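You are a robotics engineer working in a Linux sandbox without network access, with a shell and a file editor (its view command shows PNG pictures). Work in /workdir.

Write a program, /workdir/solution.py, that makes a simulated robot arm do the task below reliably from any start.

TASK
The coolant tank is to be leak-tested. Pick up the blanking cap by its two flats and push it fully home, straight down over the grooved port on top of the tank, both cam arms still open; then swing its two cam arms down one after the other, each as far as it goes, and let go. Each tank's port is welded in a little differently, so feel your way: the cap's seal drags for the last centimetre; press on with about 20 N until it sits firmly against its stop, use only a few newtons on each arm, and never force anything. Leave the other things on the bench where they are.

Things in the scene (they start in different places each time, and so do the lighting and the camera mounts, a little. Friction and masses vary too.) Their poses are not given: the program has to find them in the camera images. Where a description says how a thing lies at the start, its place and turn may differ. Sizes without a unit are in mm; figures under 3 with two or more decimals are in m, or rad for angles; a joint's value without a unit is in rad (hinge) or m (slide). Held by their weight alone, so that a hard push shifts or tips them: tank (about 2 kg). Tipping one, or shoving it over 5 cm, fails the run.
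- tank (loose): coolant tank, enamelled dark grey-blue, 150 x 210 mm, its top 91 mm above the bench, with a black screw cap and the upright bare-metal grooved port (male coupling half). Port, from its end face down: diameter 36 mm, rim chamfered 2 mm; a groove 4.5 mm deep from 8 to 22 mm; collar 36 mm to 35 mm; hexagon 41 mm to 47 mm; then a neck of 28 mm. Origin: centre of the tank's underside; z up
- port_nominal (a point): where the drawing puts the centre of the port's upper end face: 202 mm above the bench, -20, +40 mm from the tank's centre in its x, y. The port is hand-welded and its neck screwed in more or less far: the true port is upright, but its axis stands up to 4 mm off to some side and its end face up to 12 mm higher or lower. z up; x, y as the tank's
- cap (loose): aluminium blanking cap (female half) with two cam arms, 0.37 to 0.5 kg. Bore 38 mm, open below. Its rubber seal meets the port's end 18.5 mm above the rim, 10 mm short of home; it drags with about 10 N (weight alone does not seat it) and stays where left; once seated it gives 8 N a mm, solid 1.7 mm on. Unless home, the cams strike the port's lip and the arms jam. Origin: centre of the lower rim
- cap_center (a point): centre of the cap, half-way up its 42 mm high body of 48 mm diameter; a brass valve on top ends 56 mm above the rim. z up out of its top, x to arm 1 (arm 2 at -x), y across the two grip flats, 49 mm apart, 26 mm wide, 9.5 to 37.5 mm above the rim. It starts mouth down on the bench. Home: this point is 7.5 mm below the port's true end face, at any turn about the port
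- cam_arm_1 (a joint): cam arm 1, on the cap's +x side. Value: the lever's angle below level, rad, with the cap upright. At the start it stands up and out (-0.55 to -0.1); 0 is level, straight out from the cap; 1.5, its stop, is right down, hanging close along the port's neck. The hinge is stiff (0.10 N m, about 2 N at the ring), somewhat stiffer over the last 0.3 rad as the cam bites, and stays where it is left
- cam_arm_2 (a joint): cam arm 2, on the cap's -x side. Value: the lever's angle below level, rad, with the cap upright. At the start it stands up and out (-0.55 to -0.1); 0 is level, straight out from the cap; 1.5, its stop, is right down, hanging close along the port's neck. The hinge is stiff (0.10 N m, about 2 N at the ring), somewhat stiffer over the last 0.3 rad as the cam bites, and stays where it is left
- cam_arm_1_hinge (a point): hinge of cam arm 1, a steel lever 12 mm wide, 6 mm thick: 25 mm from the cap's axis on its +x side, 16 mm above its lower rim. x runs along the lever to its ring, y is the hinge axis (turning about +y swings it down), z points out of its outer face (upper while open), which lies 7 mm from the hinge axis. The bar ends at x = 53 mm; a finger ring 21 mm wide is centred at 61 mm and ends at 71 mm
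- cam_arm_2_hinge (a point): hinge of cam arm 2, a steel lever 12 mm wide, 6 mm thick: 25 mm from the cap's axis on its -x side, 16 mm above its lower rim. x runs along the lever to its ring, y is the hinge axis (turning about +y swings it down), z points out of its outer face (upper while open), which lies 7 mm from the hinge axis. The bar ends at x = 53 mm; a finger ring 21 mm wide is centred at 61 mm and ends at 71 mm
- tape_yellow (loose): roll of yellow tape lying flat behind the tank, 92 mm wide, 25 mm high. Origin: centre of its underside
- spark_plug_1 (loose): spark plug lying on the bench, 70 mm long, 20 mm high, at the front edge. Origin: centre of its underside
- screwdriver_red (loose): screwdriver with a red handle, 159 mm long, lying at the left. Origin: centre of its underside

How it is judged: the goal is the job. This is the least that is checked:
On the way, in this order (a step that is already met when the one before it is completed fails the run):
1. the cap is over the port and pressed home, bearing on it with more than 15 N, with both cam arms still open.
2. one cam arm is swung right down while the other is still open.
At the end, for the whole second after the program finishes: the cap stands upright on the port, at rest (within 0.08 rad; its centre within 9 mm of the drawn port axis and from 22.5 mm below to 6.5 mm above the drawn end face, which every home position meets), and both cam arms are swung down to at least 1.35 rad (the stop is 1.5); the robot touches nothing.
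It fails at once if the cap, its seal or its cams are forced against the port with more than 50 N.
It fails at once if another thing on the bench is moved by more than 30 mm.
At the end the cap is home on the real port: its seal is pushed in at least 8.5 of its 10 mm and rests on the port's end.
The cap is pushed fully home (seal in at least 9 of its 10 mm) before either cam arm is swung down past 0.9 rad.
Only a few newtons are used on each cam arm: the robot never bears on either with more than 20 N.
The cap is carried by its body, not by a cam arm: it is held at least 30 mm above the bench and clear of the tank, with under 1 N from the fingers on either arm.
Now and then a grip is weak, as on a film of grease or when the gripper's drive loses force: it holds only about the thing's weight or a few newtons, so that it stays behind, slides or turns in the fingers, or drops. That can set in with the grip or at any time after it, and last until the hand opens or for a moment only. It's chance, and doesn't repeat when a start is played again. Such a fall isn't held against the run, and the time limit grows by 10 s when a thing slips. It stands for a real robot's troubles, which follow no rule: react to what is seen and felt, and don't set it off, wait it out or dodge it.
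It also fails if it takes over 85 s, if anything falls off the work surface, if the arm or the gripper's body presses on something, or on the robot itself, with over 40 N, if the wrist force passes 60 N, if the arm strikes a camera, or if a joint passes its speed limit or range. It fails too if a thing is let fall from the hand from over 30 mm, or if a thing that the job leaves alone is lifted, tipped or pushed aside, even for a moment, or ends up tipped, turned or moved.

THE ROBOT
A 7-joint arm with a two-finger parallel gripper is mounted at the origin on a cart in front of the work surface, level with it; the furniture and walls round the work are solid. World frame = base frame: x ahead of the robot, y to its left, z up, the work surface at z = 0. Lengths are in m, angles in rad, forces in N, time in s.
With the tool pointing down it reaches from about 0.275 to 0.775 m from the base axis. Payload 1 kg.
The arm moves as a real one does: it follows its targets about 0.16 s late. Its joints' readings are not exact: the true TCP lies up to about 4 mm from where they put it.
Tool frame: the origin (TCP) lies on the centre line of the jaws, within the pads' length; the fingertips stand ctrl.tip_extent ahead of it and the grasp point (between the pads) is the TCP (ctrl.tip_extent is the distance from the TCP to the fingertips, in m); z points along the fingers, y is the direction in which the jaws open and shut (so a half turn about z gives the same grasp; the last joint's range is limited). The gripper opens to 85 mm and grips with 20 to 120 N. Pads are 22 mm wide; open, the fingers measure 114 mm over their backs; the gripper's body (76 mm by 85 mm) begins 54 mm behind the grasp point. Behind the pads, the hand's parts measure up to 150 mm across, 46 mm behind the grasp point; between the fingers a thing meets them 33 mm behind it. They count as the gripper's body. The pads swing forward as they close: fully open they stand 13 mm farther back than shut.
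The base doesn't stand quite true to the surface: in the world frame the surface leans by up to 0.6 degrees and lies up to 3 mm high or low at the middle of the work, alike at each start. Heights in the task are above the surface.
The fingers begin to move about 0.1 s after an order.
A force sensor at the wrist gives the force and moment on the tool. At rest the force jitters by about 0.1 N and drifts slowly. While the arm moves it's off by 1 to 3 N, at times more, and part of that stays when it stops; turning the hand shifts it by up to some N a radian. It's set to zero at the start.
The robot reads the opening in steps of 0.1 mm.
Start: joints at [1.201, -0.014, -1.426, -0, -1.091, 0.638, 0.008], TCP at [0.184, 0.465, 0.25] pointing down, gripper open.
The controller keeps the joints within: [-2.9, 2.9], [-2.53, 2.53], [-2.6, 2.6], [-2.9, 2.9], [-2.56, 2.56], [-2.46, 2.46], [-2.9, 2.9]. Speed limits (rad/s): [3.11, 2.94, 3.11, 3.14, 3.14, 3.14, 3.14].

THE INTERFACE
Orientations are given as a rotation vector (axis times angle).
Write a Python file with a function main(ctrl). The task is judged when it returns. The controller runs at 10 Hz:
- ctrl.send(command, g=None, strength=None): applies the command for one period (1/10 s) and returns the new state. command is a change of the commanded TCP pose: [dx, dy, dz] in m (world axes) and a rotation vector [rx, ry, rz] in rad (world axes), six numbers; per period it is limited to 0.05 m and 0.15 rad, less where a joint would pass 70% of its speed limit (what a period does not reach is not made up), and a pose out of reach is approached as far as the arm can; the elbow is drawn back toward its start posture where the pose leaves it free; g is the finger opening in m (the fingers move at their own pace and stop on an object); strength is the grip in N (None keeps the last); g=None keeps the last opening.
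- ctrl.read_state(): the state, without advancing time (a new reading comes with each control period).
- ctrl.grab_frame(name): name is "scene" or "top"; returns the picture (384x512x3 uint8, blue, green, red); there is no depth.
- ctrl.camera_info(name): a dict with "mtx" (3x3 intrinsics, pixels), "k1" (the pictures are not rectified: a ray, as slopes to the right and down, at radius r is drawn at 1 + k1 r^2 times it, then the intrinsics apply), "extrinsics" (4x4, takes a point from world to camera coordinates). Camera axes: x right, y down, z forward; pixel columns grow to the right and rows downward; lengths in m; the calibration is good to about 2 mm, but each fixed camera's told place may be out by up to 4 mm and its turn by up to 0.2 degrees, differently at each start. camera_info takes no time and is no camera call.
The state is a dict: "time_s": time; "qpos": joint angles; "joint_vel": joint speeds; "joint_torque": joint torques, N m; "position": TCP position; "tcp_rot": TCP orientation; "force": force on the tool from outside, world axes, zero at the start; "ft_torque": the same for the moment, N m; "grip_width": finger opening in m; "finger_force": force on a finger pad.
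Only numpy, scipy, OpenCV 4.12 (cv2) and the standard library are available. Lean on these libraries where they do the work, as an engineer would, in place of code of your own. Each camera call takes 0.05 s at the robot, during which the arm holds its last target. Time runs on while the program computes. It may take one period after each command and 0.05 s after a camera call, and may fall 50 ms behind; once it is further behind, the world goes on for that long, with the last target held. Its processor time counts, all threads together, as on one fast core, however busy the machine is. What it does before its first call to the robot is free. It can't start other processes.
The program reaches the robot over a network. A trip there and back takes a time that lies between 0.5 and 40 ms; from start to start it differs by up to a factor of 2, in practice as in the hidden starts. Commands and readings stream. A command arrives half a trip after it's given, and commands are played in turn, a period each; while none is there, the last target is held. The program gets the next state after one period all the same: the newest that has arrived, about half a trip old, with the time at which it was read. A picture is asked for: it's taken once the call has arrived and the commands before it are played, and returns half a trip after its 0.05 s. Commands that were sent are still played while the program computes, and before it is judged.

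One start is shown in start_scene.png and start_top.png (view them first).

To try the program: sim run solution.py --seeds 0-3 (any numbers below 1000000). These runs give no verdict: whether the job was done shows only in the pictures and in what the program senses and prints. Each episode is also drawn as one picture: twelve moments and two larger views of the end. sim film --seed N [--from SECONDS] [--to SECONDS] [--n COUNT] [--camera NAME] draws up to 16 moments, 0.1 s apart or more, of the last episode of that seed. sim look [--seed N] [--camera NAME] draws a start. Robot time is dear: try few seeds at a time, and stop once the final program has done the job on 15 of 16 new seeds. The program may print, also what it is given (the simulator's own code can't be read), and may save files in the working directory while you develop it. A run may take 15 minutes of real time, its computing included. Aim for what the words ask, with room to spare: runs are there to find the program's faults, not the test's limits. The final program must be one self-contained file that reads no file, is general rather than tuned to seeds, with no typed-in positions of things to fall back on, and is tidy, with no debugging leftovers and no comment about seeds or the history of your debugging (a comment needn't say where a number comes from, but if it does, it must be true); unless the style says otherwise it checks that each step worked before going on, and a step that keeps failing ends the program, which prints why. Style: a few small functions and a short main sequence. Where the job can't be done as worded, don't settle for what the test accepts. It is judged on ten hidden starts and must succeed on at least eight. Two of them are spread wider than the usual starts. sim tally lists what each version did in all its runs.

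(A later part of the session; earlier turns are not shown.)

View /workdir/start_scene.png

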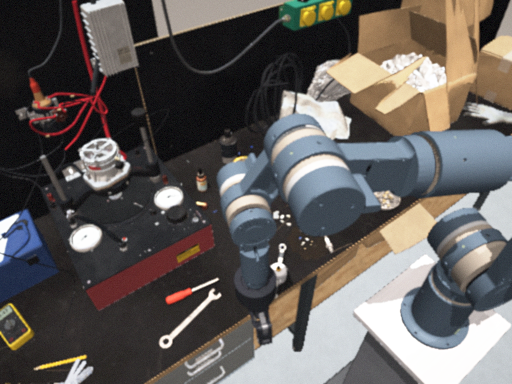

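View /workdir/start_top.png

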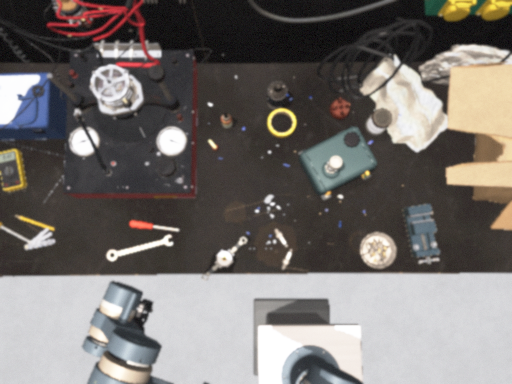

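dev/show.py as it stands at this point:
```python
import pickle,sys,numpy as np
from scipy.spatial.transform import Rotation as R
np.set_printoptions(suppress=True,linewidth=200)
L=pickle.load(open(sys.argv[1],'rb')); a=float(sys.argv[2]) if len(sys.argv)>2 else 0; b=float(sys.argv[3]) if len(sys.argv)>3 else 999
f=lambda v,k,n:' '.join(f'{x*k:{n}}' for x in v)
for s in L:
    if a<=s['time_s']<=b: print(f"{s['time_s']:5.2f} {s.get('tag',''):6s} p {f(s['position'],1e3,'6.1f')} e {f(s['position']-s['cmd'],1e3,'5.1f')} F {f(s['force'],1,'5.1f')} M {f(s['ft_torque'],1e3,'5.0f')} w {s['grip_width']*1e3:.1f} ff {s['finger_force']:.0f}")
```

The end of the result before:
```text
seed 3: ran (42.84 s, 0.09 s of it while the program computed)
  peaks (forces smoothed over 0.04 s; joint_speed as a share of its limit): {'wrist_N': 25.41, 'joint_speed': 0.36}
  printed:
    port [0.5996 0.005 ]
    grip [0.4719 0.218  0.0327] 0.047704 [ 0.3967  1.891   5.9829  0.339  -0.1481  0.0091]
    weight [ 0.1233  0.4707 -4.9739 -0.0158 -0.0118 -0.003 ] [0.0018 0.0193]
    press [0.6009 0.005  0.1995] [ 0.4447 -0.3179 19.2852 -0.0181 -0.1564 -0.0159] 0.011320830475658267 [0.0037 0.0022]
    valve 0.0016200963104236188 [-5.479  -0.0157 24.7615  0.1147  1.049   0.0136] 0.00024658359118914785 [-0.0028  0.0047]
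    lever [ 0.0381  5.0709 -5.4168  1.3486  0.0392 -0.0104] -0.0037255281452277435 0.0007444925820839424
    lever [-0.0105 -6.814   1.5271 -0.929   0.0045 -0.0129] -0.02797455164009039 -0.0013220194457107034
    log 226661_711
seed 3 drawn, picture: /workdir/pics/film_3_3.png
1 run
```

```bash
cd /workdir; python3 dev/show.py dev/logs/226661_711.pkl 12 50 | cut -c1-108 | sed 's/  */ /g'
```

View /workdir/pics/film_3_3.png

```text
12.07 press_ p 600.6 5.0 225.3 e 1.0 0.0 2.6 F 2.5 -2.0 -4.7 M -336 -560 -6 w 47.7 ff 73
12.18 press_ p 600.7 5.0 223.9 e 1.1 -0.0 2.1 F 4.0 -1.9 -4.2 M -403 -826 -11 w 47.7 ff 73
12.28 press_ p 600.6 5.0 223.0 e 1.1 -0.0 2.1 F 4.5 -2.1 -3.9 M -457 -977 -12 w 47.7 ff 73
12.38 press_ p 600.6 5.0 222.3 e 1.1 -0.0 2.3 F 4.4 -2.0 -4.0 M -440 -990 -12 w 47.7 ff 73
12.47 press_ p 600.7 5.0 221.5 e 1.1 -0.0 2.4 F 4.3 -2.5 -4.2 M -464 -990 -13 w 47.7 ff 73
12.57 press_ p 600.7 5.0 220.5 e 1.1 -0.0 2.3 F 4.8 -1.8 -4.3 M -457 -1001 -14 w 47.7 ff 73
12.68 press_ p 600.7 5.0 219.6 e 1.1 -0.0 2.3 F 4.8 -2.1 -4.3 M -486 -994 -15 w 47.7 ff 73
12.78 press_ p 600.7 5.0 218.7 e 1.1 -0.0 2.3 F 4.6 -2.4 -4.1 M -479 -993 -10 w 47.7 ff 73
12.88 press_ p 600.7 5.0 217.8 e 1.1 -0.0 2.3 F 4.4 -2.2 -4.0 M -483 -993 -8 w 47.7 ff 73
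12.97 press_ p 600.7 5.0 216.9 e 1.1 -0.0 2.3 F 5.0 -2.1 -4.4 M -499 -995 -20 w 47.7 ff 73
13.07 press_ p 600.7 5.0 216.0 e 1.1 -0.0 2.3 F 4.6 -2.6 -4.2 M -496 -988 -19 w 47.7 ff 73
13.18 press_ p 600.7 5.0 215.1 e 1.1 -0.0 2.3 F 4.8 -2.4 -4.3 M -505 -988 -11 w 47.7 ff 73
13.28 press_ p 600.7 5.0 214.3 e 1.1 -0.0 2.4 F 4.4 -3.2 -4.2 M -515 -985 -13 w 47.7 ff 73
13.38 press_ p 600.7 5.0 213.4 e 1.1 -0.0 2.4 F 5.3 -2.7 -3.9 M -519 -990 -23 w 47.7 ff 73
13.47 press_ p 600.7 5.0 212.5 e 1.1 -0.0 2.4 F 5.0 -2.7 -4.1 M -520 -984 -13 w 47.7 ff 73
13.57 press_ p 600.7 5.0 211.6 e 1.1 -0.0 2.4 F 4.7 -2.5 -4.8 M -533 -984 -15 w 47.7 ff 73
13.68 press_ p 600.8 5.0 210.9 e 1.2 -0.0 2.6 F 3.7 -2.7 4.1 M -431 -725 -5 w 47.7 ff 73
13.78 press_ p 600.8 5.0 210.8 e 1.2 -0.0 3.2 F 2.5 -2.8 6.5 M -405 -538 7 w 47.7 ff 74
13.88 press_ p 600.8 5.0 210.3 e 1.2 -0.0 3.1 F 2.7 -3.0 6.2 M -416 -587 1 w 47.7 ff 74
13.97 press_ p 600.8 5.0 209.8 e 1.2 -0.0 3.1 F 2.5 -2.5 6.1 M -428 -565 1 w 47.7 ff 74
14.07 press_ p 600.8 5.0 209.3 e 1.2 -0.0 3.2 F 2.1 -2.6 6.3 M -434 -564 9 w 47.7 ff 74
14.18 press_ p 600.8 5.0 208.9 e 1.2 -0.0 3.3 F 2.6 -2.7 6.2 M -445 -559 3 w 47.7 ff 74
14.28 press_ p 600.8 5.0 208.5 e 1.2 -0.0 3.4 F 2.5 -2.7 6.0 M -456 -548 -7 w 47.7 ff 74
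14.38 press_ p 600.8 5.0 208.1 e 1.2 -0.0 3.5 F 2.6 -2.9 6.1 M -466 -544 0 w 47.7 ff 74
14.47 press_ p 600.8 5.0 207.6 e 1.2 -0.0 3.6 F 2.5 -3.2 6.0 M -477 -535 -2 w 47.7 ff 74
14.57 press_ p 600.8 5.0 207.1 e 1.2 -0.0 3.7 F 2.1 -3.4 6.1 M -481 -523 6 w 47.7 ff 74
14.68 press_ p 600.8 5.0 206.4 e 1.2 -0.0 3.5 F 2.1 -3.4 5.8 M -502 -537 4 w 47.7 ff 74
14.78 press_ p 600.8 5.0 205.8 e 1.2 -0.0 3.4 F 2.1 -3.3 6.1 M -512 -543 7 w 47.7 ff 74
14.88 press_ p 600.8 5.0 205.3 e 1.2 -0.0 3.4 F 2.2 -3.6 6.2 M -523 -550 6 w 47.7 ff 74
14.97 press_ p 600.8 5.0 204.8 e 1.2 -0.0 3.4 F 2.0 -3.4 6.1 M -534 -540 5 w 47.7 ff 74
15.07 press_ p 600.8 5.0 204.2 e 1.2 -0.0 3.4 F 2.0 -4.2 6.2 M -562 -547 10 w 47.7 ff 74
15.18 press_ p 600.8 5.0 203.7 e 1.2 -0.0 3.4 F 2.6 -3.6 6.6 M -529 -546 11 w 47.7 ff 74
15.28 press_ p 600.8 5.0 203.2 e 1.2 -0.0 3.4 F 2.1 -3.7 6.5 M -540 -556 7 w 47.7 ff 74
15.38 press_ p 600.8 5.0 202.7 e 1.2 -0.0 3.4 F 2.7 -3.6 6.5 M -555 -554 2 w 47.7 ff 74
15.47 press_ p 600.8 5.0 202.2 e 1.2 -0.0 3.4 F 2.6 -3.8 6.2 M -566 -559 11 w 47.7 ff 74
15.57 press_ p 600.8 5.0 201.7 e 1.2 -0.0 3.4 F 2.6 -4.1 6.1 M -584 -556 6 w 47.7 ff 74
15.68 press_ p 600.8 5.0 201.2 e 1.2 -0.0 3.5 F 3.0 -3.6 6.6 M -565 -562 13 w 47.7 ff 74
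15.78 press_ p 600.8 5.0 200.7 e 1.3 -0.0 3.5 F 2.8 -2.9 8.7 M -431 -519 -2 w 47.7 ff 75
15.88 press_ p 600.9 5.0 200.6 e 1.3 -0.0 3.8 F 1.9 -2.6 11.0 M -344 -392 -14 w 47.7 ff 75
15.97 press_ p 600.9 5.0 200.4 e 1.3 -0.0 3.9 F 1.6 -2.2 12.7 M -276 -311 -7 w 47.7 ff 76
16.07 press_ p 600.9 5.0 200.2 e 1.3 -0.0 3.9 F 0.9 -1.5 12.9 M -207 -292 -17 w 47.7 ff 76
16.18 press_ p 600.9 5.0 200.1 e 1.3 -0.0 3.9 F 1.2 -1.4 13.3 M -152 -264 -14 w 47.7 ff 77
16.27 press_ p 600.9 5.0 199.9 e 1.3 -0.0 4.0 F 1.0 -1.0 13.8 M -113 -266 -4 w 47.7 ff 77
16.38 press_ p 600.9 5.0 199.8 e 1.3 -0.0 4.0 F 0.7 -1.0 13.8 M -84 -231 -13 w 47.7 ff 78
16.48 press_ p 600.9 5.0 199.7 e 1.3 -0.0 4.0 F 0.3 -0.8 14.0 M -70 -183 -16 w 47.7 ff 78
16.57 press_ p 600.9 5.1 199.6 e 1.3 0.0 4.0 F 0.2 -0.7 14.1 M -59 -177 -8 w 47.7 ff 78
16.68 press_ p 600.9 5.1 199.5 e 1.3 0.0 4.0 F 0.1 -0.7 14.0 M -52 -165 -11 w 47.7 ff 78
16.77 press_ p 600.9 5.1 199.5 e 1.3 0.0 3.9 F 0.2 -0.6 14.0 M -52 -173 -7 w 47.7 ff 79
16.88 press_ p 600.9 5.0 199.5 e 1.3 0.0 3.9 F 0.1 -0.6 13.9 M -62 -163 -14 w 47.7 ff 79
16.98 press_ p 600.9 5.0 199.5 e 1.3 0.0 3.9 F 0.1 -0.6 14.0 M -45 -157 -13 w 47.7 ff 79
17.07 confir p 600.9 5.1 199.5 e 1.3 0.0 3.9 F 0.0 -0.6 14.1 M -46 -164 -10 w 47.7 ff 79
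17.18 confir p 600.1 5.0 197.5 e 0.5 -0.0 2.0 F 0.4 0.5 -0.8 M -10 -16 -2 w 59.6 ff 0
17.27 confir p 599.3 5.0 195.8 e -0.2 -0.0 0.3 F 0.2 -0.5 -1.1 M -8 3 -5 w 73.7 ff 0
17.38 confir p 599.4 5.0 195.6 e -0.2 -0.0 0.0 F 0.0 -0.1 -0.2 M -8 -1 1 w 84.7 ff 0
17.48 confir p 599.5 5.0 195.6 e -0.0 -0.0 0.0 F -0.3 0.1 -0.3 M -7 3 3 w 85.0 ff 0
17.57 confir p 599.6 5.0 195.6 e -0.1 -0.0 -2.4 F -0.4 0.2 -0.3 M -8 -1 4 w 85.0 ff 0
17.68 confir p 599.6 5.0 195.6 e -0.2 -0.0 -9.0 F -0.3 0.0 -0.2 M -2 3 7 w 85.0 ff 0
17.77 confir p 598.3 5.0 197.1 e -1.6 -0.0 -17.1 F 0.4 0.5 -1.3 M -15 18 5 w 85.0 ff 0
17.88 confir p 598.4 5.0 204.4 e -1.7 -0.0 -21.2 F -1.0 0.8 -0.9 M -7 -8 -1 w 85.0 ff 0
17.98 confir p 599.6 5.0 215.0 e -0.7 -0.0 -22.4 F 0.3 0.1 -0.9 M -13 -11 1 w 85.0 ff 0
18.07 confir p 600.4 5.0 227.8 e -0.2 -0.0 -21.1 F -0.7 0.6 -0.7 M -6 -7 -3 w 85.0 ff 0
18.18 confir p 600.9 5.1 240.9 e 0.2 0.0 -17.5 F 1.3 -2.0 -0.3 M -19 -1 -1 w 85.0 ff 0
18.27 confir p 601.3 5.1 252.3 e 0.4 0.0 -12.7 F 0.1 0.7 -0.1 M -11 0 1 w 85.0 ff 0
18.38 confir p 601.5 5.1 260.9 e 0.6 0.0 -6.6 F -0.9 0.2 0.3 M -15 -1 -0 w 85.0 ff 0
18.48 confir p 601.5 5.1 265.7 e 0.6 0.0 -1.7 F -0.3 0.2 -0.4 M -20 -2 -7 w 85.0 ff 0
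18.57 confir p 601.2 5.1 267.3 e 0.3 0.0 -0.2 F 0.1 -0.1 -0.5 M -14 9 7 w 74.0 ff 0
18.68 confir p 600.8 5.1 267.4 e -0.1 0.0 -0.1 F -0.1 0.2 -0.7 M -13 -3 2 w 59.8 ff 0
18.77 confir p 600.7 5.0 267.4 e -0.2 0.0 -0.1 F -0.1 0.1 -0.7 M -9 -4 -3 w 44.8 ff 0
18.88 confir p 600.6 5.0 267.4 e -0.3 0.0 -0.1 F -0.1 0.3 -0.7 M -16 -5 -4 w 29.1 ff 0
18.98 confir p 600.5 5.0 267.4 e -0.4 -0.0 -0.0 F -0.1 0.2 -0.7 M -10 -3 5 w 13.1 ff 0
19.07 confir p 600.6 5.0 267.7 e -0.3 -0.0 0.2 F 0.1 0.1 -0.6 M -13 -2 4 w 0.3 ff 0
19.18 confir p 600.7 5.0 268.0 e -0.2 0.0 4.0 F -0.2 -0.3 -0.6 M -12 -3 1 w 0.0 ff 0
19.27 confir p 600.7 5.0 268.3 e -0.2 0.0 10.4 F -0.2 -0.1 -0.1 M -14 -11 -1 w 0.0 ff 0
19.38 confir p 601.5 5.1 265.7 e 0.6 0.0 11.3 F -0.3 -0.9 0.1 M -12 -6 5 w 0.0 ff 0
19.48 confir p 600.9 5.1 259.8 e -0.0 0.0 5.4 F 0.2 -0.5 -1.1 M -15 3 4 w 0.0 ff 0
19.57 confir p 600.2 5.0 256.3 e -0.7 -0.0 1.9 F 0.2 -0.2 -0.5 M -13 -3 -1 w 0.0 ff 0
19.68 confir p 600.7 5.1 255.9 e -0.2 0.0 1.4 F 0.2 -0.0 -0.1 M -13 -1 -2 w 0.0 ff 0
19.77 confir p 601.0 5.1 255.9 e 0.1 0.0 1.4 F 0.1 -0.5 -0.1 M -14 -1 0 w 0.0 ff 0
19.88 press_ p 601.2 5.1 255.9 e 0.3 0.0 2.3 F 0.3 0.2 0.0 M -7 -6 -5 w 0.0 ff 0
19.98 press_ p 601.2 5.1 255.3 e 0.3 0.0 2.6 F -0.4 0.2 0.3 M -2 4 1 w 0.0 ff 0
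20.07 press_ p 601.0 5.1 254.2 e 0.1 0.0 2.5 F -0.3 0.3 -0.6 M -11 2 5 w 0.0 ff 0
20.18 press_ p 601.0 5.1 253.3 e 0.1 0.0 2.4 F -0.3 -0.3 -0.8 M -9 -1 2 w 0.0 ff 0
20.27 press_ p 601.0 5.1 252.4 e 0.1 0.0 2.5 F -0.5 -0.3 -0.5 M -15 6 -2 w 0.0 ff 0
20.38 press_ p 601.0 5.1 251.6 e 0.1 0.0 2.5 F -0.8 0.0 -0.5 M -12 4 4 w 0.0 ff 0
20.48 press_ p 601.1 5.1 250.7 e 0.2 0.0 2.5 F -0.3 -0.1 -0.7 M -12 6 -1 w 0.0 ff 0
20.57 press_ p 601.1 5.1 249.8 e 0.2 0.0 2.6 F -0.1 -0.4 -0.6 M -25 3 -2 w 0.0 ff 0
20.68 press_ p 601.1 5.3 249.0 e 0.2 0.3 2.6 F -0.4 -0.3 -0.3 M -10 3 4 w 0.0 ff 0
20.77 press_ p 601.1 5.3 248.1 e 0.2 0.3 2.6 F -0.6 -0.4 -0.6 M -10 7 1 w 0.0 ff 0
20.88 press_ p 601.1 5.3 247.3 e 0.2 0.3 2.7 F -0.1 0.2 -0.2 M -12 -1 -1 w 0.0 ff 0
20.98 press_ p 601.1 5.3 246.4 e 0.2 0.3 2.7 F 0.2 0.2 -0.6 M -18 -3 -8 w 0.0 ff 0
21.07 press_ p 601.1 5.3 245.6 e 0.2 0.3 2.8 F -0.3 -0.0 -0.5 M -12 7 1 w 0.0 ff 0
21.18 press_ p 601.1 5.3 244.7 e 0.2 0.3 2.9 F 0.0 -0.1 -0.4 M -8 4 1 w 0.0 ff 0
21.27 press_ p 601.2 5.3 244.3 e 0.3 0.3 3.4 F -1.9 -0.2 9.3 M 34 336 8 w -0.0 ff 5
21.38 press_ p 601.3 5.3 244.3 e 0.4 0.3 3.9 F -3.2 -0.4 14.8 M 61 576 14 w -0.0 ff 7
21.48 press_ p 601.4 5.3 244.2 e 0.5 0.3 4.2 F -4.1 -0.1 20.1 M 77 807 14 w -0.0 ff 10
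21.57 press_ p 601.5 5.3 244.1 e 0.6 0.3 4.2 F -5.0 -0.1 23.3 M 91 957 17 w -0.0 ff 12
21.68 press_ p 601.5 5.3 244.1 e 0.6 0.3 4.1 F -5.4 -0.2 24.6 M 101 1034 17 w -0.0 ff 12
21.77 press_ p 601.5 5.3 244.1 e 0.6 0.3 4.0 F -5.4 -0.2 24.7 M 101 1050 14 w -0.0 ff 12
21.88 press_ p 601.5 5.3 244.1 e 0.6 0.3 4.0 F -5.3 -0.2 24.6 M 103 1051 18 w -0.0 ff 12
21.98 press_ p 601.5 5.3 244.1 e 0.6 0.3 4.0 F -5.3 -0.2 24.7 M 103 1055 19 w -0.0 ff 12
22.07 press_ p 601.5 5.3 244.1 e 0.6 0.3 4.0 F -5.4 -0.3 24.6 M 106 1050 12 w -0.0 ff 12
22.18 press_ p 601.5 5.3 244.1 e 0.6 0.3 4.0 F -5.3 -0.2 24.7 M 96 1046 13 w -0.0 ff 12
22.27 confir p 601.5 5.3 244.1 e 0.6 0.3 0.9 F -5.4 -0.3 24.6 M 103 1044 19 w -0.0 ff 12
22.38 confir p 601.5 5.3 244.1 e 0.6 0.3 -6.6 F -5.3 -0.1 24.6 M 102 1045 18 w -0.0 ff 12
22.48 confir p 601.3 5.3 245.1 e 0.4 0.3 -14.4 F -0.6 -0.2 -0.0 M -6 -18 3 w 0.0 ff 0
22.57 confir p 600.9 5.3 251.0 e 0.0 0.3 -15.9 F -0.9 -0.6 -0.4 M -15 12 1 w 0.0 ff 0
22.68 confir p 601.6 5.3 260.7 e 0.7 0.3 -9.4 F -0.6 -1.1 0.2 M -15 5 3 w 0.0 ff 0
22.77 swing_ p 602.4 5.7 267.8 e 1.5 -3.1 -2.0 F 0.6 0.1 -0.2 M -62 -2 1 w 0.0 ff 0
22.88 swing_ p 601.9 7.9 270.1 e 1.1 -10.8 0.8 F -0.1 -1.0 -0.8 M -51 -6 2 w 0.0 ff 0
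22.98 swing_ p 601.1 12.8 270.6 e 0.4 -19.4 2.2 F -0.2 -0.9 -0.5 M -36 1 6 w 0.0 ff 0
23.07 swing_ p 600.4 23.5 270.0 e -0.1 -23.3 2.5 F -0.6 0.6 -1.2 M 49 -2 -3 w 0.0 ff 0
23.18 swing_ p 599.9 37.5 268.9 e -0.6 -22.8 2.2 F 0.1 -1.5 0.7 M 136 -7 0 w 0.0 ff 0
23.27 swing_ p 599.4 52.2 267.7 e -1.0 -18.0 1.6 F 1.0 0.3 -0.0 M 220 -12 -2 w 0.0 ff 0
23.38 swing_ p 599.0 64.9 266.3 e -1.3 -9.1 0.5 F 1.8 -0.2 -0.4 M 290 -5 3 w 0.0 ff 0
23.48 swing_ p 598.7 73.3 265.1 e -1.6 -0.8 -0.7 F 0.5 0.8 -0.9 M 348 -2 -3 w 0.0 ff 0
23.57 swing_ p 598.7 75.6 265.0 e -1.7 1.6 -0.9 F -0.2 0.3 -1.3 M 339 14 -3 w 0.0 ff 0
23.68 swing_ p 599.4 74.2 266.2 e -0.9 0.2 0.4 F -0.4 -0.1 -0.5 M 303 1 -1 w 0.0 ff 0
23.77 swing_ p 599.9 73.4 267.2 e -0.4 -0.6 1.3 F -0.2 -0.1 -0.3 M 312 6 4 w 0.0 ff 0
23.88 swing_ p 600.2 73.2 267.4 e -0.1 -0.8 1.5 F -0.4 0.2 -0.2 M 305 4 -1 w 0.0 ff 0
23.98 swing_ p 600.4 73.3 266.9 e 0.1 -0.7 3.0 F -0.5 -0.0 -0.3 M 308 8 -0 w 0.0 ff 0
24.07 swing_ p 600.6 73.8 266.5 e 0.2 -0.2 6.7 F 0.1 0.1 -0.7 M 314 3 1 w 0.0 ff 0
24.18 swing_ p 600.9 74.2 265.8 e 0.6 0.2 10.1 F -0.3 0.0 -0.2 M 298 13 -2 w 0.0 ff 0
24.27 swing_ p 601.4 74.2 262.0 e 1.1 0.2 8.2 F -0.0 0.7 -0.3 M 316 -6 6 w 0.0 ff 0
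24.38 swing_ p 600.7 73.7 257.4 e 0.4 0.7 7.7 F 0.4 -0.3 -0.7 M 320 6 -1 w 0.0 ff 0
24.48 swing_ p 600.8 73.4 253.5 e 0.4 1.4 8.1 F -0.6 -0.3 -0.6 M 303 -0 0 w 0.0 ff 0
24.57 swing_ p 600.8 73.2 249.6 e 0.4 2.2 8.3 F -0.7 -0.1 0.4 M 305 -2 5 w 0.0 ff 0
24.68 swing_ p 600.5 73.2 245.0 e 0.1 3.3 7.9 F 0.7 -0.4 -0.0 M 327 8 0 w 0.0 ff 0
24.77 swing_ p 600.3 72.2 240.7 e 0.0 -0.4 6.3 F 0.1 -0.7 -0.5 M 307 14 -3 w 0.0 ff 0
24.88 swing_ p 600.3 72.1 237.3 e -0.0 -2.8 5.7 F -0.1 -0.1 -0.2 M 313 6 -2 w 0.0 ff 0
24.98 swing_ p 600.6 72.7 234.3 e 0.3 -4.4 5.8 F -0.2 0.7 -0.6 M 312 1 1 w 0.0 ff 0
25.07 swing_ p 600.9 73.9 231.3 e 0.6 -5.1 6.1 F 0.2 -0.2 -0.8 M 301 -5 7 w 0.0 ff 0
25.18 swing_ p 600.8 76.5 228.0 e 0.5 -4.2 6.2 F 0.4 0.2 -0.6 M 313 -4 7 w 0.0 ff 0
25.27 swing_ p 600.6 79.0 224.6 e 0.3 -3.0 6.4 F 0.7 -0.2 -0.8 M 310 0 -2 w 0.0 ff 0
25.38 swing_ p 600.4 80.7 221.3 e 0.2 -2.4 6.7 F 0.6 -1.5 0.5 M -15 1 6 w 0.0 ff 1
25.48 swing_ p 600.3 81.8 217.8 e 0.1 -1.9 7.0 F 0.2 -2.2 1.4 M -149 24 -17 w -0.0 ff 1
25.57 swing_ p 600.4 83.1 214.0 e 0.1 -1.1 7.1 F -0.4 -1.9 1.5 M -144 29 -14 w -0.0 ff 1
25.68 swing_ p 600.4 83.9 210.1 e 0.2 -0.4 7.1 F -0.2 -2.6 2.0 M -132 31 -20 w -0.0 ff 1
25.77 swing_ p 600.4 84.3 206.2 e 0.2 0.2 7.0 F -0.7 -1.5 1.7 M -126 37 -18 w -0.0 ff 1
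25.88 swing_ p 600.4 84.5 202.3 e 0.2 0.9 7.0 F -0.5 -1.6 2.2 M -90 21 -20 w -0.0 ff 1
25.98 swing_ p 600.4 84.5 198.5 e 0.1 1.8 6.9 F -0.0 -1.5 0.4 M -78 16 -14 w -0.0 ff 1
26.07 swing_ p 600.3 84.5 194.6 e 0.0 3.0 6.8 F -0.9 -0.8 0.8 M -43 12 -1 w -0.0 ff 1
26.18 swing_ p 600.2 84.4 190.9 e -0.1 3.4 5.9 F 0.7 -0.4 1.8 M -11 12 -13 w -0.0 ff 1
26.27 swing_ p 600.1 83.5 187.5 e -0.2 2.8 5.2 F -0.0 -0.3 1.9 M 10 20 -11 w -0.0 ff 1
26.38 swing_ p 600.3 82.5 184.7 e 0.0 2.3 5.1 F 0.2 -0.6 2.1 M 68 33 -20 w -0.0 ff 1
26.48 swing_ p 600.4 81.5 182.2 e 0.2 2.0 5.2 F -0.1 0.0 2.5 M -2 25 -22 w -0.0 ff 1
26.57 swing_ p 600.4 80.5 179.5 e 0.2 1.8 5.3 F -0.8 -0.6 3.2 M -56 39 -25 w -0.0 ff 1
26.68 swing_ p 600.5 79.5 176.8 e 0.2 1.9 5.3 F -0.2 0.1 2.6 M -3 23 -20 w -0.0 ff 1
26.77 swing_ p 600.6 78.5 174.0 e 0.3 2.2 5.2 F 0.5 -0.1 2.2 M 26 -2 -6 w -0.0 ff 1
26.88 swing_ p 600.5 77.6 171.1 e 0.2 2.8 5.1 F 0.1 0.1 2.7 M 65 -10 5 w -0.0 ff 1
26.98 swing_ p 600.5 76.2 168.3 e 0.2 3.1 5.0 F 0.1 0.4 2.2 M 114 -34 16 w -0.0 ff 1
27.07 swing_ p 600.5 74.7 165.6 e 0.2 2.7 3.8 F -0.3 0.2 2.1 M 151 -28 22 w -0.0 ff 1
27.18 swing_ p 600.4 73.3 163.4 e 0.0 2.1 2.6 F 0.1 0.2 1.8 M 189 -48 26 w -0.0 ff 1
27.27 swing_ p 600.4 72.3 162.0 e 0.0 1.9 2.2 F -0.7 1.2 1.9 M 225 -35 31 w -0.0 ff 1
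27.38 swing_ p 600.4 71.6 161.0 e 0.1 2.0 2.1 F -0.1 0.9 2.2 M 234 -26 17 w -0.0 ff 1
27.48 swing_ p 600.4 70.8 159.9 e 0.1 2.1 2.1 F -0.2 1.3 1.4 M 250 -42 22 w -0.0 ff 1
27.57 swing_ p 600.4 70.0 158.9 e 0.0 2.2 1.9 F 0.3 1.0 1.0 M 275 -46 39 w 0.0 ff 1
27.68 swing_ p 600.4 69.1 157.8 e -0.0 2.3 1.8 F 0.2 0.6 1.9 M 291 -69 41 w 0.0 ff 1
27.77 swing_ p 600.3 68.2 156.7 e -0.1 2.4 1.6 F -0.2 0.5 2.0 M 302 -65 35 w 0.0 ff 1
27.88 swing_ p 600.2 67.2 155.6 e -0.2 2.4 1.4 F 0.4 1.0 1.6 M 300 -74 43 w 0.0 ff 1
27.98 swing_ p 600.2 66.2 154.5 e -0.2 2.5 1.2 F 0.5 0.8 1.7 M 310 -65 40 w 0.0 ff 1
28.07 swing_ p 600.1 65.3 153.4 e -0.3 2.6 0.9 F 0.3 1.2 1.5 M 339 -68 53 w 0.0 ff 1
28.18 swing_ p 600.1 64.1 152.4 e -0.3 2.6 0.7 F 0.6 1.6 1.4 M 355 -67 45 w 0.0 ff 1
28.27 swing_ p 600.2 62.7 151.5 e -0.3 2.4 0.6 F 0.3 1.4 1.5 M 360 -60 35 w 0.0 ff 1
28.38 swing_ p 600.2 61.4 150.4 e -0.3 2.3 0.4 F 0.3 1.6 1.8 M 379 -59 36 w 0.0 ff 1
28.48 swing_ p 600.1 60.2 149.4 e -0.3 2.0 -0.6 F 0.1 2.1 1.3 M 404 -50 36 w 0.0 ff 1
28.57 swing_ p 600.1 59.0 148.6 e -0.4 1.9 -1.3 F 0.7 2.1 1.0 M 421 -48 35 w 0.0 ff 1
28.68 swing_ p 600.3 58.1 148.7 e -0.2 2.0 -1.1 F -0.1 2.3 -0.9 M 671 -11 16 w 0.0 ff 1
28.77 swing_ p 600.5 57.4 149.0 e 0.0 2.3 -0.7 F 0.2 3.7 -3.5 M 1215 -2 12 w 0.0 ff 2
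28.88 swing_ p 600.7 56.8 149.1 e 0.2 2.7 -0.6 F 0.1 6.3 -6.5 M 1839 4 10 w 0.0 ff 3
28.98 swing_ p 600.7 56.1 149.0 e 0.2 1.9 -0.7 F -0.2 4.9 -5.9 M 1679 38 -12 w 0.0 ff 3
29.07 swing_ p 600.8 55.5 149.0 e 0.3 1.4 -0.6 F -0.3 5.0 -5.8 M 1645 41 -11 w 0.0 ff 3
29.18 swing_ p 600.9 55.5 149.0 e 0.4 1.3 -0.7 F -0.3 5.2 -5.7 M 1666 45 -8 w 0.0 ff 3
29.27 swing_ p 600.9 55.5 149.0 e 0.4 -1.4 -1.1 F -0.3 5.2 -5.6 M 1657 46 -16 w 0.0 ff 3
29.38 swing_ p 600.9 55.5 149.0 e 0.3 -7.9 -2.2 F -0.3 5.0 -5.5 M 1643 46 -7 w 0.0 ff 3
29.48 swing_ p 600.5 57.5 150.1 e -0.1 -13.7 -2.4 F -0.4 1.4 -2.8 M 718 38 -12 w 0.0 ff 1
29.57 swing_ p 600.9 63.9 154.0 e 0.3 -13.8 0.4 F -0.5 0.9 -0.7 M 301 8 -9 w 0.0 ff 0
29.68 swing_ p 602.1 71.6 156.3 e 1.5 -8.8 2.2 F 0.4 0.5 -0.6 M 322 -2 5 w 0.0 ff 0
29.77 swing_ p 602.2 76.8 156.4 e 1.5 -3.7 -1.8 F -0.0 0.8 -1.1 M 338 4 2 w 0.0 ff 0
29.88 swing_ p 601.5 79.1 157.4 e 0.9 -1.3 -11.8 F 0.2 -0.3 -0.5 M 339 2 1 w 0.0 ff 0
29.98 swing_ p 600.2 79.4 161.6 e -0.4 -1.1 -23.5 F -0.3 -0.6 -0.5 M 334 3 2 w 0.0 ff 0
30.07 swing_ p 599.7 79.6 172.1 e -1.0 -0.8 -31.9 F -0.7 0.3 -2.2 M 336 -1 -1 w 0.0 ff 0
30.18 swing_ p 600.1 80.7 190.0 e -0.6 0.3 -33.9 F 0.2 -0.8 0.1 M 319 -1 4 w 0.0 ff 0
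30.27 swing_ p 600.6 82.0 210.8 e -0.1 1.6 -32.0 F -2.3 -0.7 -0.2 M 321 8 -4 w 0.0 ff 0
30.38 swing_ p 601.2 81.8 231.4 e 0.6 1.3 -27.3 F -0.0 -1.1 0.7 M 289 -3 5 w 0.0 ff 0
30.48 swing_ p 601.4 81.5 249.1 e 0.8 1.0 -20.6 F 0.2 -1.1 -1.2 M 297 1 -4 w 0.0 ff 0
30.57 swing_ p 601.5 81.3 262.6 e 0.8 0.9 -11.2 F 1.0 -1.4 -0.0 M 295 10 -1 w 0.0 ff 0
30.68 swing_ p 601.4 81.3 270.5 e 0.8 3.3 -3.2 F 0.1 -0.2 0.0 M 293 5 1 w 0.0 ff 0
30.77 swing_ p 601.4 80.5 273.8 e 0.7 9.2 0.5 F 0.3 -0.1 0.0 M 334 -1 1 w 0.0 ff 0
30.88 swing_ p 601.1 77.4 275.5 e 0.3 16.5 2.7 F 0.9 0.4 -0.0 M 329 3 5 w 0.0 ff 0
30.98 swing_ p 601.4 69.0 275.5 e 0.5 21.2 3.5 F -0.5 0.7 0.9 M 286 1 0 w 0.0 ff 0
31.07 swing_ p 601.1 57.4 274.7 e 0.1 24.6 3.5 F 1.9 -0.3 0.7 M 233 -3 -2 w 0.0 ff 0
31.18 swing_ p 600.8 43.5 274.0 e -0.3 26.9 3.7 F -0.8 0.7 0.6 M 158 -1 5 w 0.0 ff 0
31.27 swing_ p 600.5 27.9 273.3 e -0.6 27.9 3.9 F -0.8 1.2 -0.5 M 87 -1 7 w 0.0 ff 0
31.38 swing_ p 600.3 11.4 272.5 e -0.9 27.7 4.0 F 2.3 0.1 -0.8 M 2 -5 -2 w 0.0 ff 0
31.48 swing_ p 600.9 -5.1 272.8 e -0.4 26.2 5.1 F 0.2 0.1 -1.1 M -75 -22 -6 w 0.0 ff 0
31.57 swing_ p 600.1 -20.9 272.3 e -1.3 23.5 5.3 F 0.1 -1.4 0.8 M -153 10 1 w 0.0 ff 0
31.68 swing_ p 600.0 -35.3 271.1 e -1.5 19.4 4.8 F 0.9 0.9 0.4 M -227 0 5 w 0.0 ff 0
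31.77 swing_ p 600.2 -47.6 270.3 e -1.3 13.9 4.3 F -0.5 -1.8 -0.4 M -287 -8 -1 w 0.0 ff 0
31.88 swing_ p 600.2 -56.8 269.5 e -1.3 7.1 3.6 F -0.2 -0.1 -2.0 M -338 -6 6 w 0.0 ff 0
31.98 swing_ p 600.1 -62.2 268.9 e -1.4 1.7 3.0 F -0.2 -1.2 -0.2 M -353 -5 3 w 0.0 ff 0
32.08 swing_ p 600.1 -63.2 268.4 e -1.4 0.7 2.6 F -0.1 -0.3 -0.4 M -346 -2 3 w 0.0 ff 0
32.17 swing_ p 600.4 -62.3 268.1 e -1.1 1.6 2.2 F -0.4 -0.0 -0.2 M -326 -4 10 w 0.0 ff 0
32.27 swing_ p 601.0 -62.1 267.7 e -0.5 1.8 1.9 F -0.0 0.1 -0.4 M -329 0 2 w 0.0 ff 0
32.38 swing_ p 601.2 -62.4 267.3 e -0.2 1.5 1.4 F -0.8 -0.5 -0.3 M -331 1 5 w 0.0 ff 0
32.48 swing_ p 601.4 -62.9 266.9 e -0.1 1.0 2.9 F -0.5 -0.6 -0.2 M -328 9 10 w 0.0 ff 0
32.58 swing_ p 601.7 -63.4 266.5 e 0.2 0.6 6.7 F -0.2 -0.6 -0.4 M -333 -7 6 w 0.0 ff 0
32.67 swing_ p 602.1 -63.6 265.9 e 0.6 0.3 10.2 F 0.1 -0.5 0.5 M -324 12 6 w 0.0 ff 0
32.77 swing_ p 602.6 -63.5 262.1 e 1.1 0.4 8.3 F 0.2 -0.1 0.5 M -324 -11 -6 w 0.0 ff 0
32.88 swing_ p 601.9 -63.0 257.4 e 0.4 -0.1 7.8 F -0.4 -0.4 -0.6 M -331 -1 0 w 0.0 ff 0
32.98 swing_ p 601.9 -62.7 253.6 e 0.5 -0.8 8.1 F -0.3 -0.8 -0.1 M -322 -9 -4 w 0.0 ff 0
33.08 swing_ p 601.9 -62.7 249.5 e 0.4 -1.8 8.2 F -0.1 0.1 0.0 M -317 -7 -2 w 0.0 ff 0
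33.17 swing_ p 601.6 -62.7 244.9 e 0.1 -2.8 7.8 F -0.7 -0.5 -0.8 M -354 0 6 w 0.0 ff 0
33.27 swing_ p 601.5 -61.4 240.7 e -0.0 1.0 6.2 F -0.0 -0.2 0.1 M -315 -2 -7 w 0.0 ff 0
33.38 swing_ p 601.4 -61.4 237.3 e -0.1 3.5 5.7 F -0.4 -0.9 -0.2 M -334 7 4 w 0.0 ff 0
33.48 swing_ p 601.7 -61.9 234.4 e 0.2 5.0 5.9 F -1.1 -2.0 3.4 M -353 144 76 w -0.0 ff 1
33.58 swing_ p 602.0 -63.5 231.8 e 0.5 5.4 6.5 F -0.7 -1.9 3.1 M -290 180 95 w -0.0 ff 1
33.67 swing_ p 601.9 -65.7 228.4 e 0.3 4.9 6.5 F 0.0 1.7 0.6 M -22 94 44 w -0.0 ff 1
33.77 swing_ p 601.7 -67.8 224.6 e 0.1 4.1 6.3 F 0.5 1.8 1.0 M 94 29 8 w -0.0 ff 1
33.88 swing_ p 601.7 -69.8 221.0 e 0.2 3.1 6.4 F -0.6 2.5 1.1 M 97 17 15 w -0.0 ff 1
33.98 swing_ p 601.8 -71.5 217.5 e 0.2 2.2 6.7 F -0.2 1.7 1.3 M 89 14 7 w -0.0 ff 1
34.08 swing_ p 601.8 -72.8 213.8 e 0.3 1.4 6.9 F 0.6 0.1 1.4 M -101 23 3 w -0.0 ff 1
34.17 swing_ p 601.8 -73.7 210.0 e 0.3 0.6 7.0 F 0.3 0.1 1.4 M -95 13 2 w -0.0 ff 1
34.27 swing_ p 601.8 -73.9 206.2 e 0.3 0.1 7.0 F -0.0 0.5 1.0 M -108 -0 9 w -0.0 ff 1
34.38 swing_ p 601.8 -74.0 202.3 e 0.2 -0.5 7.0 F -0.5 0.3 1.4 M -81 -29 -11 w -0.0 ff 1
34.48 swing_ p 601.7 -74.0 198.4 e 0.2 -1.4 6.9 F -0.2 1.1 1.3 M -85 -41 -17 w -0.0 ff 1
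34.58 swing_ p 601.6 -74.0 194.6 e 0.1 -2.6 6.8 F 0.4 0.1 1.2 M -77 -46 -18 w 0.0 ff 1
34.67 swing_ p 601.5 -73.8 190.9 e -0.0 -2.9 5.9 F 0.2 0.5 1.4 M -73 -46 -24 w 0.0 ff 1
34.77 swing_ p 601.5 -72.7 187.5 e -0.0 -2.1 5.2 F 0.3 -0.4 1.3 M -237 -58 -24 w 0.0 ff 1
34.88 swing_ p 601.6 -71.7 184.7 e 0.1 -1.6 5.0 F 0.0 -0.7 1.5 M -275 -52 -20 w 0.0 ff 1
34.98 swing_ p 601.7 -70.7 182.1 e 0.2 -1.3 5.1 F 0.2 -0.9 2.5 M -203 -28 -10 w 0.0 ff 1
35.08 swing_ p 601.7 -69.7 179.5 e 0.2 -1.2 5.3 F -0.4 0.5 2.3 M 20 -39 -10 w 0.0 ff 1
35.17 swing_ p 601.7 -68.7 176.8 e 0.2 -1.2 5.3 F -0.0 0.0 2.7 M 11 -30 -14 w 0.0 ff 1
35.27 swing_ p 601.7 -67.7 174.0 e 0.2 -1.5 5.3 F -0.4 0.1 2.0 M -34 -16 -2 w 0.0 ff 1
35.38 swing_ p 601.7 -66.6 171.2 e 0.2 -1.9 5.2 F 0.8 -0.1 3.3 M -52 -28 -19 w -0.0 ff 1
35.48 swing_ p 601.7 -65.5 168.4 e 0.2 -2.5 5.0 F 0.3 -0.8 3.2 M -102 -34 -17 w 0.0 ff 1
35.58 swing_ p 601.6 -63.9 165.7 e 0.1 -2.0 3.8 F -0.1 -0.0 3.0 M -127 -43 -24 w 0.0 ff 1
35.67 swing_ p 601.5 -62.5 163.5 e 0.1 -1.4 2.7 F 1.1 -1.1 2.9 M -168 -63 -37 w 0.0 ff 1
35.77 swing_ p 601.5 -61.6 162.1 e 0.0 -1.3 2.3 F 0.6 -1.1 2.4 M -186 -42 -33 w 0.0 ff 1
35.88 swing_ p 601.5 -60.8 161.1 e 0.1 -1.3 2.2 F 0.1 -1.0 2.5 M -195 -26 -8 w 0.0 ff 1
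35.98 swing_ p 601.5 -60.0 160.0 e 0.1 -1.5 2.1 F 0.1 -0.9 2.7 M -215 -31 -12 w -0.0 ff 1
36.08 swing_ p 601.5 -59.2 158.9 e 0.1 -1.5 2.0 F 0.0 -0.7 2.1 M -240 -34 -15 w 0.0 ff 1
36.17 swing_ p 601.5 -58.3 157.8 e 0.0 -1.6 1.8 F 0.0 -0.7 2.3 M -241 -49 -25 w 0.0 ff 1
36.27 swing_ p 601.4 -57.4 156.8 e -0.0 -1.7 1.7 F -0.0 -0.7 2.4 M -259 -55 -26 w 0.0 ff 1
36.38 swing_ p 601.3 -56.5 155.7 e -0.1 -1.8 1.5 F 0.2 -0.7 2.0 M -264 -60 -32 w 0.0 ff 1
36.48 swing_ p 601.3 -55.5 154.6 e -0.1 -1.9 1.3 F 0.2 -1.5 2.4 M -277 -61 -26 w 0.0 ff 1
36.58 swing_ p 601.2 -54.5 153.5 e -0.2 -2.0 1.0 F 0.0 -1.3 2.1 M -311 -71 -45 w 0.0 ff 1
36.67 swing_ p 601.1 -53.5 152.4 e -0.3 -2.1 0.8 F 0.0 -1.2 2.4 M -320 -74 -47 w 0.0 ff 1
36.77 swing_ p 601.0 -52.4 151.3 e -0.3 -2.2 0.5 F 0.0 -1.9 2.0 M -321 -78 -47 w 0.0 ff 1
36.88 swing_ p 601.0 -51.1 150.3 e -0.4 -2.0 0.3 F -0.4 -2.0 2.4 M -339 -56 -24 w 0.0 ff 1
36.98 swing_ p 601.0 -49.6 149.4 e -0.4 -1.6 -0.6 F 0.3 -1.7 2.0 M -350 -50 -28 w 0.0 ff 1
37.08 swing_ p 601.0 -48.4 148.6 e -0.4 -1.4 -1.3 F 0.6 -1.5 1.9 M -354 -52 -32 w 0.0 ff 1
37.17 swing_ p 601.1 -47.6 148.6 e -0.2 -1.5 -1.2 F 0.3 -2.4 -1.1 M -816 5 4 w 0.0 ff 1
37.27 swing_ p 601.3 -46.8 148.9 e -0.0 -1.8 -0.9 F -0.1 -3.0 -2.4 M -1068 26 16 w 0.0 ff 1
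37.38 swing_ p 601.4 -46.0 149.3 e 0.1 -2.0 -0.4 F -0.0 -3.3 -2.2 M -1091 33 34 w 0.0 ff 1
37.48 swing_ p 601.6 -45.1 149.7 e 0.3 -2.0 0.0 F 0.4 -3.8 -2.8 M -1144 58 42 w -0.0 ff 1
37.58 swing_ p 601.9 -43.9 149.9 e 0.6 -1.8 0.4 F -0.3 -3.3 -3.2 M -1165 88 62 w -0.0 ff 2
37.67 swing_ p 602.1 -43.1 149.8 e 0.8 -2.1 0.4 F 0.0 -5.7 -4.5 M -1647 34 41 w -0.0 ff 3
37.77 swing_ p 602.3 -42.4 149.8 e 1.0 -2.4 0.4 F -0.3 -5.7 -3.7 M -1576 13 24 w -0.0 ff 3
37.88 swing_ p 602.3 -41.6 149.8 e 1.0 -2.5 0.4 F -0.7 -6.0 -3.9 M -1596 37 36 w -0.0 ff 3
37.98 swing_ p 602.4 -40.7 149.7 e 1.1 -2.6 0.5 F -0.6 -5.4 -3.6 M -1561 42 48 w -0.0 ff 3
38.08 swing_ p 602.4 -39.7 149.7 e 1.1 -2.6 0.5 F -0.3 -6.0 -3.4 M -1600 33 21 w -0.0 ff 3
38.17 swing_ p 602.4 -38.6 149.7 e 1.2 -2.5 0.6 F -0.1 -6.1 -3.2 M -1526 11 9 w -0.0 ff 3
38.27 swing_ p 602.4 -37.6 149.7 e 1.2 -2.5 0.6 F -0.3 -6.6 -2.5 M -1530 11 14 w -0.0 ff 3
38.38 swing_ p 602.5 -36.6 149.7 e 1.2 -2.6 0.7 F -0.2 -5.9 -2.8 M -1521 7 1 w -0.0 ff 3
38.48 swing_ p 602.5 -35.6 149.7 e 1.3 -2.5 0.7 F 0.0 -6.3 -2.2 M -1514 13 9 w -0.0 ff 3
38.58 swing_ p 602.5 -34.6 149.6 e 1.3 -2.6 0.8 F 0.2 -6.4 -2.0 M -1485 12 7 w -0.0 ff 3
38.67 swing_ p 602.5 -33.6 149.6 e 1.3 -2.6 0.8 F 0.1 -6.6 -1.7 M -1468 -0 -2 w -0.0 ff 3
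38.77 swing_ p 602.5 -32.6 149.6 e 1.3 -2.6 0.9 F -0.6 -6.2 -1.6 M -1455 10 7 w -0.0 ff 3
38.88 swing_ p 602.6 -31.6 149.6 e 1.4 -2.6 0.9 F -0.6 -6.5 -1.3 M -1443 10 -3 w -0.0 ff 3
38.98 swing_ p 602.6 -30.7 149.5 e 1.4 -2.6 1.0 F -0.6 -6.2 -0.8 M -1419 10 -7 w -0.0 ff 3
39.08 swing_ p 602.6 -29.7 149.5 e 1.4 -2.6 1.0 F 0.1 -6.2 -0.3 M -1402 -0 -7 w -0.0 ff 3
39.17 swing_ p 602.6 -28.7 149.5 e 1.5 -2.6 1.1 F 0.1 -6.7 -0.0 M -1380 4 -12 w -0.0 ff 3
39.27 swing_ p 602.6 -27.7 149.5 e 1.5 -2.6 1.1 F 0.2 -6.1 -0.4 M -1374 3 -12 w -0.0 ff 3
39.38 swing_ p 602.7 -26.7 149.5 e 1.5 -2.6 1.2 F -0.3 -6.0 0.1 M -1356 -0 -9 w -0.0 ff 3
39.48 swing_ p 602.7 -25.7 149.4 e 1.5 -2.6 1.2 F -0.1 -6.2 -0.1 M -1343 9 -10 w -0.0 ff 3
39.58 swing_ p 602.7 -24.7 149.4 e 1.6 -2.6 1.3 F -0.3 -6.6 0.7 M -1322 8 -9 w -0.0 ff 3
39.67 swing_ p 602.7 -23.7 149.4 e 1.6 -2.6 1.4 F -0.3 -6.6 1.1 M -1299 10 -6 w -0.0 ff 3
39.77 swing_ p 602.7 -22.7 149.4 e 1.6 -2.6 1.4 F -0.4 -7.1 1.2 M -1280 9 -6 w -0.0 ff 3
39.88 swing_ p 602.7 -21.7 149.4 e 1.6 -1.6 1.4 F -0.7 -7.0 0.7 M -1257 0 -8 w -0.0 ff 3
39.98 swing_ p 602.7 -21.1 149.4 e 1.6 -1.0 1.4 F -0.3 -6.9 1.3 M -1243 -1 -14 w -0.0 ff 3
40.08 swing_ p 602.8 -21.0 149.4 e 1.6 -0.9 1.4 F -0.6 -7.0 1.2 M -1273 8 -1 w -0.0 ff 3
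40.17 swing_ p 602.7 -21.0 149.4 e 1.4 1.8 0.7 F -0.5 -7.1 1.2 M -1279 5 -11 w -0.0 ff 3
40.27 swing_ p 602.7 -21.0 149.4 e 1.0 8.2 -0.9 F -0.4 -6.7 1.3 M -1260 -10 -20 w -0.0 ff 3
40.38 swing_ p 602.0 -22.6 150.1 e -0.3 14.3 -2.0 F -0.8 -1.8 -2.7 M -812 18 -0 w 0.0 ff 1
40.48 swing_ p 601.9 -28.3 153.4 e -0.9 15.0 -0.3 F 0.1 0.3 -0.5 M -323 12 9 w 0.0 ff 0
40.58 swing_ p 603.5 -36.0 155.8 e 0.6 10.0 1.4 F -1.3 -1.2 -0.1 M -339 -8 -6 w 0.0 ff 0
40.67 swing_ p 604.0 -41.4 156.4 e 1.1 4.6 -2.1 F -0.7 -0.8 0.1 M -355 2 3 w 0.0 ff 0
40.77 swing_ p 603.6 -43.8 157.7 e 0.6 2.2 -11.8 F -0.8 0.1 0.1 M -349 2 5 w 0.0 ff 0
40.88 swing_ p 602.3 -44.2 161.9 e -0.7 1.8 -23.5 F -0.1 0.3 0.6 M -354 -10 6 w 0.0 ff 0
40.98 swing_ p 601.8 -44.6 172.3 e -1.2 1.4 -31.9 F 0.5 -0.6 0.0 M -363 -7 2 w 0.0 ff 0
41.08 swing_ p 602.3 -45.7 190.3 e -0.6 0.3 -33.7 F -1.7 1.0 -0.4 M -333 -5 7 w 0.0 ff 0
41.17 swing_ p 603.0 -47.0 211.1 e -0.0 -1.0 -31.8 F 0.7 -0.6 0.2 M -351 -10 -3 w 0.0 ff 0
41.27 swing_ p 603.5 -46.8 231.6 e 0.6 -0.8 -27.2 F 1.1 -1.1 1.6 M -320 -7 1 w 0.0 ff 0
41.38 swing_ p 603.7 -46.4 249.2 e 0.8 -0.4 -20.6 F -0.1 -0.6 0.5 M -313 -3 -3 w 0.0 ff 0
41.48 swing_ p 603.8 -46.3 262.7 e 0.8 -0.3 -11.2 F -0.8 -1.6 1.0 M -312 -3 1 w 0.0 ff 0
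```

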